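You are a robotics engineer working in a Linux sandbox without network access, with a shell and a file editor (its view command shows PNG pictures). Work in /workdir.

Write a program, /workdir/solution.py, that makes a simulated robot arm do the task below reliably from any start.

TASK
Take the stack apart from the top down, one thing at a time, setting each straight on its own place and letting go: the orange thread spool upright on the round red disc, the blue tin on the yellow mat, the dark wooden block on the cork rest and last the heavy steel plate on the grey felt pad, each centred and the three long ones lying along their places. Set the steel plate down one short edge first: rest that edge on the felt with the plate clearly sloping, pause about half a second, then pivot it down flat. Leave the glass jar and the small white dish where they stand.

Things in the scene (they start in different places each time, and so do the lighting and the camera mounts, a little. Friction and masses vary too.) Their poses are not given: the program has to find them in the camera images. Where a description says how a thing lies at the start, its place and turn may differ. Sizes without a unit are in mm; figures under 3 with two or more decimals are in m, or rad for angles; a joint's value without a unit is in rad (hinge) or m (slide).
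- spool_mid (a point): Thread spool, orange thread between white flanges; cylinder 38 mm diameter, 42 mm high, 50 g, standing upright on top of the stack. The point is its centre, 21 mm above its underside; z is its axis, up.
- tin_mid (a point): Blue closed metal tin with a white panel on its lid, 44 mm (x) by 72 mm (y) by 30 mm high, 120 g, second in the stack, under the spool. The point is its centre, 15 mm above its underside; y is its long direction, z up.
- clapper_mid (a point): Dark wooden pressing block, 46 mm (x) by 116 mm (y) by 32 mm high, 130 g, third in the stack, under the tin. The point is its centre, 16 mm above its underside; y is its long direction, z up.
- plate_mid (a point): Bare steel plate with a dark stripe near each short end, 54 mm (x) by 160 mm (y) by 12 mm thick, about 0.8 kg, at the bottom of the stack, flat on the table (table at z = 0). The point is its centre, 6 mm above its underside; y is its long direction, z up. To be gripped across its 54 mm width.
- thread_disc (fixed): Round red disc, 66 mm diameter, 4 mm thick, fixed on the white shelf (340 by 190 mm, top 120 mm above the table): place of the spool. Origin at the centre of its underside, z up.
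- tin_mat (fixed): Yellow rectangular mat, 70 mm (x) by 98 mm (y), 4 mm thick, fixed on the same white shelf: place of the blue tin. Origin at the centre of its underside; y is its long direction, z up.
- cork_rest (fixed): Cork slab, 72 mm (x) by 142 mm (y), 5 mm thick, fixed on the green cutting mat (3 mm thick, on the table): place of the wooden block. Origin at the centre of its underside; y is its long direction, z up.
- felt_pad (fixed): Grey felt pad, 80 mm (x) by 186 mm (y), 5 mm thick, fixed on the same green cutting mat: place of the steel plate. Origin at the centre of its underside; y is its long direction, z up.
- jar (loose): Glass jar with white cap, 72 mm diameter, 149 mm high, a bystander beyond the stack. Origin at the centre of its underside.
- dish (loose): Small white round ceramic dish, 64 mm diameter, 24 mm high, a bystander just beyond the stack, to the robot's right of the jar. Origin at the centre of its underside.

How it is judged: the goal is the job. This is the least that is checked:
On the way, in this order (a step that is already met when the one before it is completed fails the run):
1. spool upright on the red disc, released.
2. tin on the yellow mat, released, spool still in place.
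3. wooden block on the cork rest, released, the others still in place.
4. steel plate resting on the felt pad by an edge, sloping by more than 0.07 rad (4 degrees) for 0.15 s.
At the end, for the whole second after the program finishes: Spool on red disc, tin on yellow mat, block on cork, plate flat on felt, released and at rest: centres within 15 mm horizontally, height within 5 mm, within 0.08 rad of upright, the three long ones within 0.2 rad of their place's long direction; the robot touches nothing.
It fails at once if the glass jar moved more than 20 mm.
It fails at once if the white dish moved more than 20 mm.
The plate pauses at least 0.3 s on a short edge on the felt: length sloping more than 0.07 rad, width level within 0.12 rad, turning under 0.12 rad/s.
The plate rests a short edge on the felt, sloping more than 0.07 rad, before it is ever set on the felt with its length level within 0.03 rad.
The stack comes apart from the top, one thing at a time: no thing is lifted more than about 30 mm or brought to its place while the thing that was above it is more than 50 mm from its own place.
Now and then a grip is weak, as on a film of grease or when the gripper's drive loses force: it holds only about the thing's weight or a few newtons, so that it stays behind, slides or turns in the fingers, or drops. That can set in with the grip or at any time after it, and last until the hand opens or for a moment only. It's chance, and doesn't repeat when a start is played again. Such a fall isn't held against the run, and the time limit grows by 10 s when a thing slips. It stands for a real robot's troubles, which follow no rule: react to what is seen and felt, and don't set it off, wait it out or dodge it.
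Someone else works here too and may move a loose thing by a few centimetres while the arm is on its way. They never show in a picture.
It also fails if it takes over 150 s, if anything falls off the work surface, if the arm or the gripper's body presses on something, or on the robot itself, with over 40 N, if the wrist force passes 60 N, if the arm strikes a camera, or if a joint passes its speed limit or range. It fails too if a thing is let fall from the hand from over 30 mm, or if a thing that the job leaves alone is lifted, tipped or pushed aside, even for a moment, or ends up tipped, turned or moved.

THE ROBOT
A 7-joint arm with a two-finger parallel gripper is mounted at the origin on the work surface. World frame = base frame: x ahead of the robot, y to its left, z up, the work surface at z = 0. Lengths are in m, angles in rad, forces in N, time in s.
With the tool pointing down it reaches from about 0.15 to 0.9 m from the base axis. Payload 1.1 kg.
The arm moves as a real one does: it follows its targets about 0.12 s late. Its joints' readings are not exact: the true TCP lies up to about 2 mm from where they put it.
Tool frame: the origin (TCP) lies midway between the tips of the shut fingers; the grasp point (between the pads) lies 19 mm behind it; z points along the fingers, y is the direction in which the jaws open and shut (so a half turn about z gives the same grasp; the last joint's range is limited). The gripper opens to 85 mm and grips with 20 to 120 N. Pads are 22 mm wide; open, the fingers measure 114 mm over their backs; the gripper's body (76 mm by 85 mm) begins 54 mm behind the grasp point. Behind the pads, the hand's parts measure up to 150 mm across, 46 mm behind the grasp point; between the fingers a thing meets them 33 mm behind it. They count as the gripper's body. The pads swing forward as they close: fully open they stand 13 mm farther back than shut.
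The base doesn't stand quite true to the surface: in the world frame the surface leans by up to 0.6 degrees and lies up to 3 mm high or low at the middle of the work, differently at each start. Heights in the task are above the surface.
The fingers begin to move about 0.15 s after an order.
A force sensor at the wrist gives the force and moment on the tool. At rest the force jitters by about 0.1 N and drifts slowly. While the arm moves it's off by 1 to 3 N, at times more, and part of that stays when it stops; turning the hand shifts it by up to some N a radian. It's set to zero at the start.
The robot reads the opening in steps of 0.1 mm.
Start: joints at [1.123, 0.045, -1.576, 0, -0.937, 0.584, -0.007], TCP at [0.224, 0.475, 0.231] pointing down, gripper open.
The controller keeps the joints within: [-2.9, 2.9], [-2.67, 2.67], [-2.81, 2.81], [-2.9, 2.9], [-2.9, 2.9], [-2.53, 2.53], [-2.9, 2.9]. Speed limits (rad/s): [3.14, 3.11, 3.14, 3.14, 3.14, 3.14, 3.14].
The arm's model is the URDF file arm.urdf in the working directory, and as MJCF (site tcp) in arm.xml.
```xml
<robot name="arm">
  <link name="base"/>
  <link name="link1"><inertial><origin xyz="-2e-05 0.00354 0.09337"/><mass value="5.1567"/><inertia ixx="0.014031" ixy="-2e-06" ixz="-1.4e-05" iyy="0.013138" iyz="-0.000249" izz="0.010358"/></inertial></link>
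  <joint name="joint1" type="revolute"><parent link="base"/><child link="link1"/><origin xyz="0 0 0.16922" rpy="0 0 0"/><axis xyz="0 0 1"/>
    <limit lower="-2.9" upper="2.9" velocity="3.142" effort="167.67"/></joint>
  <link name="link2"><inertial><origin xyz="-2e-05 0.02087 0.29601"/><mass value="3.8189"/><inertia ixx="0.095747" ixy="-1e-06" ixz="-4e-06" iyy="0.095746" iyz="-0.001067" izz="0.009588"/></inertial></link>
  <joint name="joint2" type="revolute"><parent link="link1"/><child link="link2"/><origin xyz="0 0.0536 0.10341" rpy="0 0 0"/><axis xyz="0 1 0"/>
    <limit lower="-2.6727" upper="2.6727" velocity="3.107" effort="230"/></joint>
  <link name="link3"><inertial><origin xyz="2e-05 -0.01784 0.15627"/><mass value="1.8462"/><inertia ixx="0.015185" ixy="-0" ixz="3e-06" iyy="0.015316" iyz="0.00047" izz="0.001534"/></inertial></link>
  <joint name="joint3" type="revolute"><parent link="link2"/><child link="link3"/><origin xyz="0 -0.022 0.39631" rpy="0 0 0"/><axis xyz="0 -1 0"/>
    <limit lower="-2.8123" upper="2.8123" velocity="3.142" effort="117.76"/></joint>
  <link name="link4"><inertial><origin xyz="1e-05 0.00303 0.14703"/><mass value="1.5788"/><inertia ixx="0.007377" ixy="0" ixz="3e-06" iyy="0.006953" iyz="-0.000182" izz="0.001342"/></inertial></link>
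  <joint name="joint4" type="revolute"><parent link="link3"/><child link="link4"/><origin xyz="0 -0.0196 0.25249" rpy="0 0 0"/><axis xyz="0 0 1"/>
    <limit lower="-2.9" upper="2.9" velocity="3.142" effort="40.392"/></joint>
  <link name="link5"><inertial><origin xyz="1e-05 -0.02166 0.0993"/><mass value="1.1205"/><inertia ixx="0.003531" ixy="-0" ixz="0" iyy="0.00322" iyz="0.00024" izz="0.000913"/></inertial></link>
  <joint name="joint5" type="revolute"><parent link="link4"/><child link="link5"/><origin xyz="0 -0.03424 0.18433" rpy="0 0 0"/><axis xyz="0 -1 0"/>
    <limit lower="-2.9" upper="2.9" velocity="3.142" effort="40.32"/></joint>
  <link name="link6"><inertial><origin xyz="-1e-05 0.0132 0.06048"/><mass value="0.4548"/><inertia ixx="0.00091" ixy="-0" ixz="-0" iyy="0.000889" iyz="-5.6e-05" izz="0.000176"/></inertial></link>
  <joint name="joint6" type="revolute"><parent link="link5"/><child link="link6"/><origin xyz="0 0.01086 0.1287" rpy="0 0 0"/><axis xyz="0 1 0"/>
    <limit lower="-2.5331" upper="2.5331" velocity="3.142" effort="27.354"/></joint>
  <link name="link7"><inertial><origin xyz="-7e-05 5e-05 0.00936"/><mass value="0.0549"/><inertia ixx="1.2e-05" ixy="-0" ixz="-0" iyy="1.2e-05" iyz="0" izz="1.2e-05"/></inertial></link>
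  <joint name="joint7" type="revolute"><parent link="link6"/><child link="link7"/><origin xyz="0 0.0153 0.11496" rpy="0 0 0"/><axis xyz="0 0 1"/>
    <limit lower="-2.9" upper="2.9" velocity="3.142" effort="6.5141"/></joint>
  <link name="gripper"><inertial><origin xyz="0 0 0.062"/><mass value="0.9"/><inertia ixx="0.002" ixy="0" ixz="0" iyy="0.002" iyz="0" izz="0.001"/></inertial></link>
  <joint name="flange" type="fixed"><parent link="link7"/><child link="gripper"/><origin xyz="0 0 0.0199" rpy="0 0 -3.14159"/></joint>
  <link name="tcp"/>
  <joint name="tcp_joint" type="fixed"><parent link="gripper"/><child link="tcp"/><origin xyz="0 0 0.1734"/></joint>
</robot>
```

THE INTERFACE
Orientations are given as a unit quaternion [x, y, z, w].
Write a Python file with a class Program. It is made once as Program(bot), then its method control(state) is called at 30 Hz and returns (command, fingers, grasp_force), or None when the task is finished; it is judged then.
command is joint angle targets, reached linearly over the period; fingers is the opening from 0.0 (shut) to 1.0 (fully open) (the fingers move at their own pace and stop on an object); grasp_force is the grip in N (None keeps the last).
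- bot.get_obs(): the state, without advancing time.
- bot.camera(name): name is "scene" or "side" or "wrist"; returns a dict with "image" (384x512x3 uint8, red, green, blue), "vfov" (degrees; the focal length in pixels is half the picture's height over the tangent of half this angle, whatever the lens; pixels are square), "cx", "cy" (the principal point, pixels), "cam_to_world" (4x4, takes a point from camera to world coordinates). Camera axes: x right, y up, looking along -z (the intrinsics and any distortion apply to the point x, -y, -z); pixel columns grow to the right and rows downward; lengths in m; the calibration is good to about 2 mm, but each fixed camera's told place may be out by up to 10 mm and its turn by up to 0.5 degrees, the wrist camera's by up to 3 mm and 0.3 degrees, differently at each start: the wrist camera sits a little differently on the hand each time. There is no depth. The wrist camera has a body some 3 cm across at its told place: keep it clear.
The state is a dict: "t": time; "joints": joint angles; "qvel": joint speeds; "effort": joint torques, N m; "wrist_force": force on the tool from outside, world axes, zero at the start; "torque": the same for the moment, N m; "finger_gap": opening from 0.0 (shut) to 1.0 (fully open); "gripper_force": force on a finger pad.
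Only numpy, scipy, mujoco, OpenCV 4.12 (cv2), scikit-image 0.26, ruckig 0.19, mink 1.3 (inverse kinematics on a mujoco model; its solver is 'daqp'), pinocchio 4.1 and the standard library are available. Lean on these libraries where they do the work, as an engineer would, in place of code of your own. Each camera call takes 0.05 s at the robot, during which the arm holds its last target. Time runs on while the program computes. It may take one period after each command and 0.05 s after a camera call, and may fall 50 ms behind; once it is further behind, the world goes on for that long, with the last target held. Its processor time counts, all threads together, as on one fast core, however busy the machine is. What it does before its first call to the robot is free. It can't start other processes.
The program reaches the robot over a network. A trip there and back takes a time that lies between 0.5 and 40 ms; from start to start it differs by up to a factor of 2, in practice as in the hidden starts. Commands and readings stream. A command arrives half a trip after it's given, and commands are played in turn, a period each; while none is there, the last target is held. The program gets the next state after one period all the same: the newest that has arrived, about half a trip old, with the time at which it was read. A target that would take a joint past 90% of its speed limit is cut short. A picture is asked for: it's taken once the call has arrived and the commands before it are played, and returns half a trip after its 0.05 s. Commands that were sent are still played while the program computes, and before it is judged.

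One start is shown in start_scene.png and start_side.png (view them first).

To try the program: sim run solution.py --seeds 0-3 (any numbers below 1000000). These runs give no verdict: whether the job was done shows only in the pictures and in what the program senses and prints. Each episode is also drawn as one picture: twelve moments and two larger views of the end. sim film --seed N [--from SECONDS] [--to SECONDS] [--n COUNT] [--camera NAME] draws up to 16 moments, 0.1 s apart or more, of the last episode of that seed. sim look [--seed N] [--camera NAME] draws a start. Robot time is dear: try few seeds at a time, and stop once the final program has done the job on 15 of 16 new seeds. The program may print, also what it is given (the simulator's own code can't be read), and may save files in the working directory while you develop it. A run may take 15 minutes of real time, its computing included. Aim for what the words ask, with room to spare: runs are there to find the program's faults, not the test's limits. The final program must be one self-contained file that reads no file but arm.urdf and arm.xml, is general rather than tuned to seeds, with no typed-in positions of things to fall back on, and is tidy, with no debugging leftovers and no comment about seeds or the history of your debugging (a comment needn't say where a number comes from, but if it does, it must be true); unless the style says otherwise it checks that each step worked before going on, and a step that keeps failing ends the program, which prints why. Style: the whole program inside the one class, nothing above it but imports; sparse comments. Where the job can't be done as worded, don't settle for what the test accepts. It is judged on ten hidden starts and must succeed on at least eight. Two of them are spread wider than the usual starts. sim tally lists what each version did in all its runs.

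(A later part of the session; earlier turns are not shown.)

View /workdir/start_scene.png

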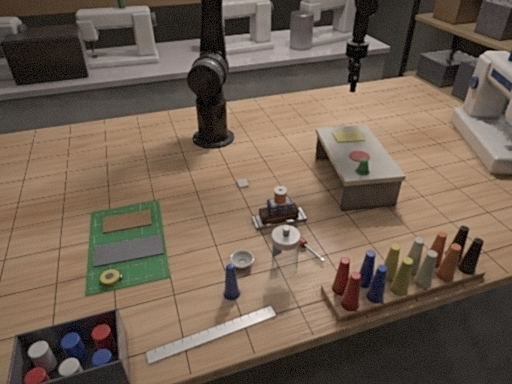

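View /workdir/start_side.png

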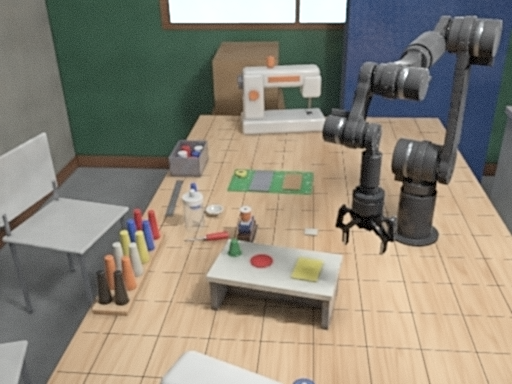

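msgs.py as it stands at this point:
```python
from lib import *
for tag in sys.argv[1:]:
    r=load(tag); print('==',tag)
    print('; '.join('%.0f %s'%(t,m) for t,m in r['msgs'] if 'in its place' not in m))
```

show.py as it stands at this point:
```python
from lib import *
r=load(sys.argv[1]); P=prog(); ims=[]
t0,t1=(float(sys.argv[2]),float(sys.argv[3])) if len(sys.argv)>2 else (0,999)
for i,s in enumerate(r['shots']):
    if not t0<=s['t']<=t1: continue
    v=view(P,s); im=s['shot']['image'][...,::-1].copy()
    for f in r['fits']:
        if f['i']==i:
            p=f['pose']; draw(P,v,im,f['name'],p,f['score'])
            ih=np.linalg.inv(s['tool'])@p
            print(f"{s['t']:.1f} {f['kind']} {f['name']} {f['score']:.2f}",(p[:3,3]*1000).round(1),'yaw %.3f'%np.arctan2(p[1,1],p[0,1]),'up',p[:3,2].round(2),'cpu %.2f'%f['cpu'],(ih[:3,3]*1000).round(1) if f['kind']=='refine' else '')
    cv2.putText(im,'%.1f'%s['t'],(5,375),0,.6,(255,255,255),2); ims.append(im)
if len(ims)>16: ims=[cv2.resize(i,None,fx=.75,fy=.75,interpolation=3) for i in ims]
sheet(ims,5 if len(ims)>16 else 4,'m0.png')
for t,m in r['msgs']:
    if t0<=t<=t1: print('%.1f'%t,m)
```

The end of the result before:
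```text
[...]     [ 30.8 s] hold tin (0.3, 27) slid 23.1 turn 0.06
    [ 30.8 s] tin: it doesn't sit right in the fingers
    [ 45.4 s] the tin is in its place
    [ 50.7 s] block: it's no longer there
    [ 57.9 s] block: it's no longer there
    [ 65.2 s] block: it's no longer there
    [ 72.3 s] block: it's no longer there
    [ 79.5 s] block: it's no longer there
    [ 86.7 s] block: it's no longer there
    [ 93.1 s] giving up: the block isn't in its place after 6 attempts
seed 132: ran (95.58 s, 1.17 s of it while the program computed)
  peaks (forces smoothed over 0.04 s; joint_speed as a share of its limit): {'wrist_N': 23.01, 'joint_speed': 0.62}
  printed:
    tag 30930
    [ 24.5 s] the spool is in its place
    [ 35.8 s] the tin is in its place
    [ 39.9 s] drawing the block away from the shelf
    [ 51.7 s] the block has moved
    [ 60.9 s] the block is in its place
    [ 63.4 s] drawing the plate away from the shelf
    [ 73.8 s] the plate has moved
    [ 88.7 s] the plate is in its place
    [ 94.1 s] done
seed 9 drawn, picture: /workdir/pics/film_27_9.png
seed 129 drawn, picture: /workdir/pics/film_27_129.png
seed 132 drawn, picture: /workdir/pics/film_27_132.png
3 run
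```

```bash
cd /workdir; python msgs.py 23366 33719 30930; python show.py 33719 26 58 | grep -v "refine\|hold"; cp m0.png m1.png; python show.py 23366 25 94 | grep -v "refine\|hold\|lower"; sim film --seed 9 --from 40 --to 72 --n 16 --camera scene
```

View /workdir/m0.png

View /workdir/m1.png

```text
== 23366
19 hold (0.91, 0) 0.0 0.00; 21 hold (0.81, 0) 0.0 0.00; 23 lower miss -1.7; 25 placed? spool True off [-0.  -1.1] ang -0.259; 30 hold (0.8, 0) 0.0 0.00; 33 hold (0.36, 0) 0.0 0.00; 35 lower miss -0.9; 36 placed? tin True off [1.1 0.4] ang -0.000; 38 placed? spool True off [ 3.2 -1.6] ang -0.259; 38 placed? tin True off [2.  0.6] ang -0.000; 40 drawing the block away from the shelf; 51 the block has moved; 55 hold (0.98, 0) 0.0 0.00; 58 hold (0.19, 1) 0.4 0.00; 60 lower miss 2.1; 61 placed? block True off [-0.6 -0.2] ang -0.003; 64 drawing the plate away from the shelf; 74 the plate has moved; 77 lower miss -0.9; 79 hold plate 0.6 0.00; 82 hold plate 0.9 0.00; 85 lower miss -3.2; 85 hold plate 1.1 0.00; 89 placed? plate True off [1.5 0.9] ang 0.000; 90 placed? plate True off [0.9 1.9] ang -0.015; 92 placed? block True off [-0.4 -0.2] ang -0.023; 94 placed? plate True off [1.3 1.9] ang -0.019; 96 placed? block True off [-0.6 -0. ] ang -0.008; 98 placed? plate True off [-0.   1.7] ang 0.001; 99 placed? block True off [-0.6 -0.1] ang -0.009; 103 placed? spool True off [ 0.  -2.5] ang -0.259; 103 placed? tin True off [-1.3 -0.4] ang 0.007; 103 done
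== 33719
20 hold (0.97, 0) 0.0 0.00; 22 hold (0.86, 1) 0.0 0.00; 24 lower miss 0.4; 25 placed? spool True off [1.1 0.2] ang -0.287; 31 hold (0.3, 27) 23.1 0.06; 31 hold tin (0.3, 27) slid 23.1 turn 0.06; 31 tin: it doesn't sit right in the fingers; 38 hold (0.99, 0) 0.0 0.00; 41 hold (0.43, -1) 0.0 0.00; 43 lower miss -0.1; 45 placed? tin True off [-1.3 -1.4] ang 0.010; 47 placed? spool True off [ 1.1 -0.4] ang -0.287; 47 placed? tin True off [-0.  -0.1] ang 0.010; 51 block: it's no longer there; 58 block: it's no longer there; 65 block: it's no longer there; 72 block: it's no longer there; 80 block: it's no longer there; 87 block: it's no longer there
== 30930
19 hold (0.93, 0) 0.0 0.00; 21 hold (0.65, 1) 0.0 0.00; 23 lower miss -2.0; 24 placed? spool True off [ 0.8 -1.3] ang -0.041; 30 hold (0.72, 0) 0.0 0.00; 32 hold (0.43, 1) 0.0 0.00; 34 lower miss -0.9; 36 placed? tin True off [ 0.1 -3.2] ang -0.000; 37 placed? spool True off [ 3.2 -1. ] ang -0.041; 37 placed? tin True off [ 0.5 -2.4] ang -0.002; 40 drawing the block away from the shelf; 52 the block has moved; 55 hold (0.95, 0) 0.0 0.00; 58 hold (0.67, 0) 0.0 0.00; 60 lower miss 2.0; 61 placed? block True off [-0.7 -0.2] ang 0.003; 63 drawing the plate away from the shelf; 74 the plate has moved; 77 lower miss -1.9; 79 hold plate 0.9 0.00; 82 hold plate 1.5 0.00; 85 lower miss -4.7; 85 hold plate 1.5 0.00; 89 placed? plate True off [1.8 0.6] ang -0.004; 90 placed? block True off [-0.6  0.6] ang -0.001; 90 placed? plate True off [ 1.7 -0.2] ang 0.001; 94 placed? spool True off [ 0.9 -1.9] ang -0.041; 94 placed? tin True off [-1.6 -3.9] ang 0.014; 94 done
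27.0 search tin 0.61 [ 441.2 -117.4   60.5] yaw -2.558 up [0. 0. 1.] cpu 0.04 
27.0 search tin 0.61 [ 441.3 -117.4   60.5] yaw -2.554 up [0. 0. 1.] cpu 0.03 
27.0 search tin 0.32 [ 437.2 -138.8   81.5] yaw -2.229 up [0.61 0.79 0.  ] cpu 0.04 
27.0 search tin 0.45 [ 440.6 -117.5   67.5] yaw -2.569 up [-0.54  0.84  0.  ] cpu 0.04 
27.0 search tin 0.52 [ 441.3 -117.4   60.5] yaw 0.588 up [ 0.  0. -1.] cpu 0.03 
28.0 search tin 0.58 [ 441.3 -117.1   60.5] yaw -2.548 up [0. 0. 1.] cpu 0.05 
32.6 search tin 0.62 [ 440.2 -113.7   54.6] yaw 0.583 up [ 0. -0.  1.] cpu 0.05 
32.6 search tin 0.60 [ 440.9 -115.7   60.5] yaw -2.553 up [0. 0. 1.] cpu 0.04 
32.6 search tin 0.37 [ 440.  -135.6   81.5] yaw 2.168 up [ 0.56 -0.83  0.  ] cpu 0.04 
32.6 search tin 0.39 [ 441.  -114.4   67.5] yaw 0.584 up [ 0.55 -0.83  0.  ] cpu 0.04 
32.6 search tin 0.51 [ 440.9 -115.7   60.5] yaw 0.589 up [ 0.  0. -1.] cpu 0.04 
35.8 search tin 0.84 [ 441.  -116.4   54.6] yaw 0.583 up [0. 0. 1.] cpu 0.05 
45.4 search tin 0.75 [ 518.3 -283.4  140.6] yaw 1.757 up [-0. -0.  1.] cpu 0.05 
46.8 search spool 0.86 [ 645.6 -251.6  147.1] yaw 1.767 up [0. 0. 1.] cpu 0.03 
46.8 search tin 0.65 [ 519.7 -282.2  140.6] yaw 1.757 up [0. 0. 1.] cpu 0.04 
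49.9 search block 0.80 [ 443.2 -113.3   29.5] yaw -2.569 up [0. 0. 1.] cpu 0.06 
50.7 search block 0.42 [464.6 -99.6  29.5] yaw -2.571 up [0. 0. 1.] cpu 0.06 
54.6 search plate 0.63 [ 446.8 -111.3    7.5] yaw -2.532 up [0. 0. 1.] cpu 0.03 
54.6 search block 0.74 [ 443.9 -113.1   29.5] yaw -2.562 up [0. 0. 1.] cpu 0.07 
54.6 search block 0.59 [ 425.4 -132.8   71.5] yaw 2.179 up [ 0.57 -0.82  0.  ] cpu 0.14 
54.6 search block 0.62 [ 450.  -123.7   36.5] yaw -2.523 up [-0.58  0.81  0.  ] cpu 0.12 
57.0 search block 0.81 [ 443.4 -113.5   29.5] yaw -2.569 up [0. 0. 1.] cpu 0.06 
57.9 search block 0.41 [464.7 -99.7  29.5] yaw -2.574 up [0. 0. 1.] cpu 0.06 
30.8 tin: it doesn't sit right in the fingers
42.9 lower miss -0.1
45.4 placed? tin True off [-1.3 -1.4] ang 0.010
45.4 the tin is in its place
46.8 placed? spool True off [ 1.1 -0.4] ang -0.287
46.8 placed? tin True off [-0.  -0.1] ang 0.010
50.7 block: it's no longer there
57.9 block: it's no longer there
26.2 search tin 0.62 [585.6 -92.9  58.3] yaw -2.970 up [0. 0. 1.] cpu 0.04 
26.2 search tin 0.62 [585.5 -93.   58.3] yaw -2.974 up [0. 0. 1.] cpu 0.04 
26.2 search tin 0.33 [590.8 -89.7  79.3] yaw 1.742 up [ 0.17 -0.99  0.  ] cpu 0.04 
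26.2 search tin 0.38 [585.4 -91.3  65.3] yaw 0.174 up [ 0.17 -0.98  0.  ] cpu 0.05 
26.2 search tin 0.52 [585.5 -93.   58.3] yaw 0.168 up [ 0.  0. -1.] cpu 0.04 
27.2 search tin 0.62 [585.4 -92.6  58.3] yaw -2.968 up [0. 0. 1.] cpu 0.05 
36.4 search tin 0.76 [ 442.5 -256.4  141.3] yaw -1.408 up [-0. -0.  1.] cpu 0.05 
37.8 search spool 0.94 [ 568.8 -236.1  146.5] yaw 1.734 up [-0.  0.  1.] cpu 0.04 
37.8 search tin 0.73 [ 443.4 -256.2  141.3] yaw -1.408 up [-0. -0.  1.] cpu 0.04 
40.5 search block 0.70 [587.5 -90.6  27.3] yaw -2.925 up [0. 0. 1.] cpu 0.05 
48.0 search block 0.64 [572.8 -24.   15.7] yaw -2.899 up [0. 0. 1.] cpu 0.06 
51.2 search block 0.76 [573.2 -30.1  15.7] yaw -2.931 up [0. 0. 1.] cpu 0.06 
51.9 search block 0.77 [573.2 -30.3  15.7] yaw -2.931 up [0. 0. 1.] cpu 0.06 
61.2 search block 0.59 [587.  405.2  20.2] yaw -1.396 up [0. 0. 1.] cpu 0.06 
61.2 search block 0.59 [587.  405.3  20.2] yaw 1.748 up [0. 0. 1.] cpu 0.05 
61.2 search block 0.52 [589.2 430.2  62.2] yaw 0.170 up [-0.99 -0.17  0.  ] cpu 0.05 
61.2 search block 0.48 [591.7 414.   27.2] yaw 1.759 up [0.98 0.19 0.  ] cpu 0.06 
64.3 search plate 0.85 [583.7 -92.3   5.3] yaw -2.902 up [0. 0. 1.] cpu 0.06 
70.4 search plate 0.77 [573.  -53.8   6. ] yaw -2.902 up [0. 0. 1.] cpu 0.05 
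73.6 search plate 0.77 [572.6 -59.6   6. ] yaw -2.908 up [0. 0. 1.] cpu 0.06 
74.2 search plate 0.76 [572.2 -59.9   6. ] yaw -2.908 up [0. 0. 1.] cpu 0.06 
88.6 search plate 0.82 [465.1 384.9  11.1] yaw -1.383 up [0. 0. 1.] cpu 0.06 
90.3 search block 0.48 [587.  404.8  20.2] yaw -1.382 up [0. 0. 1.] cpu 0.06 
90.3 search plate 0.77 [464.6 385.9  11.1] yaw -1.398 up [-0. -0.  1.] cpu 0.04 
92.1 search block 0.57 [587.2 405.2  20.2] yaw -1.416 up [0. 0. 1.] cpu 0.06 
92.1 search block 0.57 [587.1 405.1  20.2] yaw 1.725 up [0. 0. 1.] cpu 0.06 
92.1 search block 0.53 [595.1 430.2  62.2] yaw 0.175 up [-0.98 -0.17  0.  ] cpu 0.05 
92.1 search block 0.48 [592.3 415.2  27.2] yaw 1.735 up [0.99 0.16 0.  ] cpu 0.06 
93.9 search block 0.45 [586.7 405.   20.2] yaw -1.382 up [0. 0. 1.] cpu 0.05 
93.9 search plate 0.77 [464.9 385.9  11.1] yaw -1.403 up [-0.  0.  1.] cpu 0.05 
36.4 placed? tin True off [1.1 0.4] ang -0.000
36.4 the tin is in its place
37.8 placed? spool True off [ 3.2 -1.6] ang -0.259
37.8 placed? tin True off [2.  0.6] ang -0.000
40.5 drawing the block away from the shelf
51.2 the block has moved
61.2 placed? block True off [-0.6 -0.2] ang -0.003
61.2 the block is in its place
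64.3 drawing the plate away from the shelf
73.6 the plate has moved
88.6 placed? plate True off [1.5 0.9] ang 0.000
88.6 the plate is in its place
90.3 placed? plate True off [0.9 1.9] ang -0.015
92.1 placed? block True off [-0.4 -0.2] ang -0.023
92.1 the block is in its place
93.9 placed? plate True off [1.3 1.9] ang -0.019
picture: /workdir/pics/part_0_9.png
```

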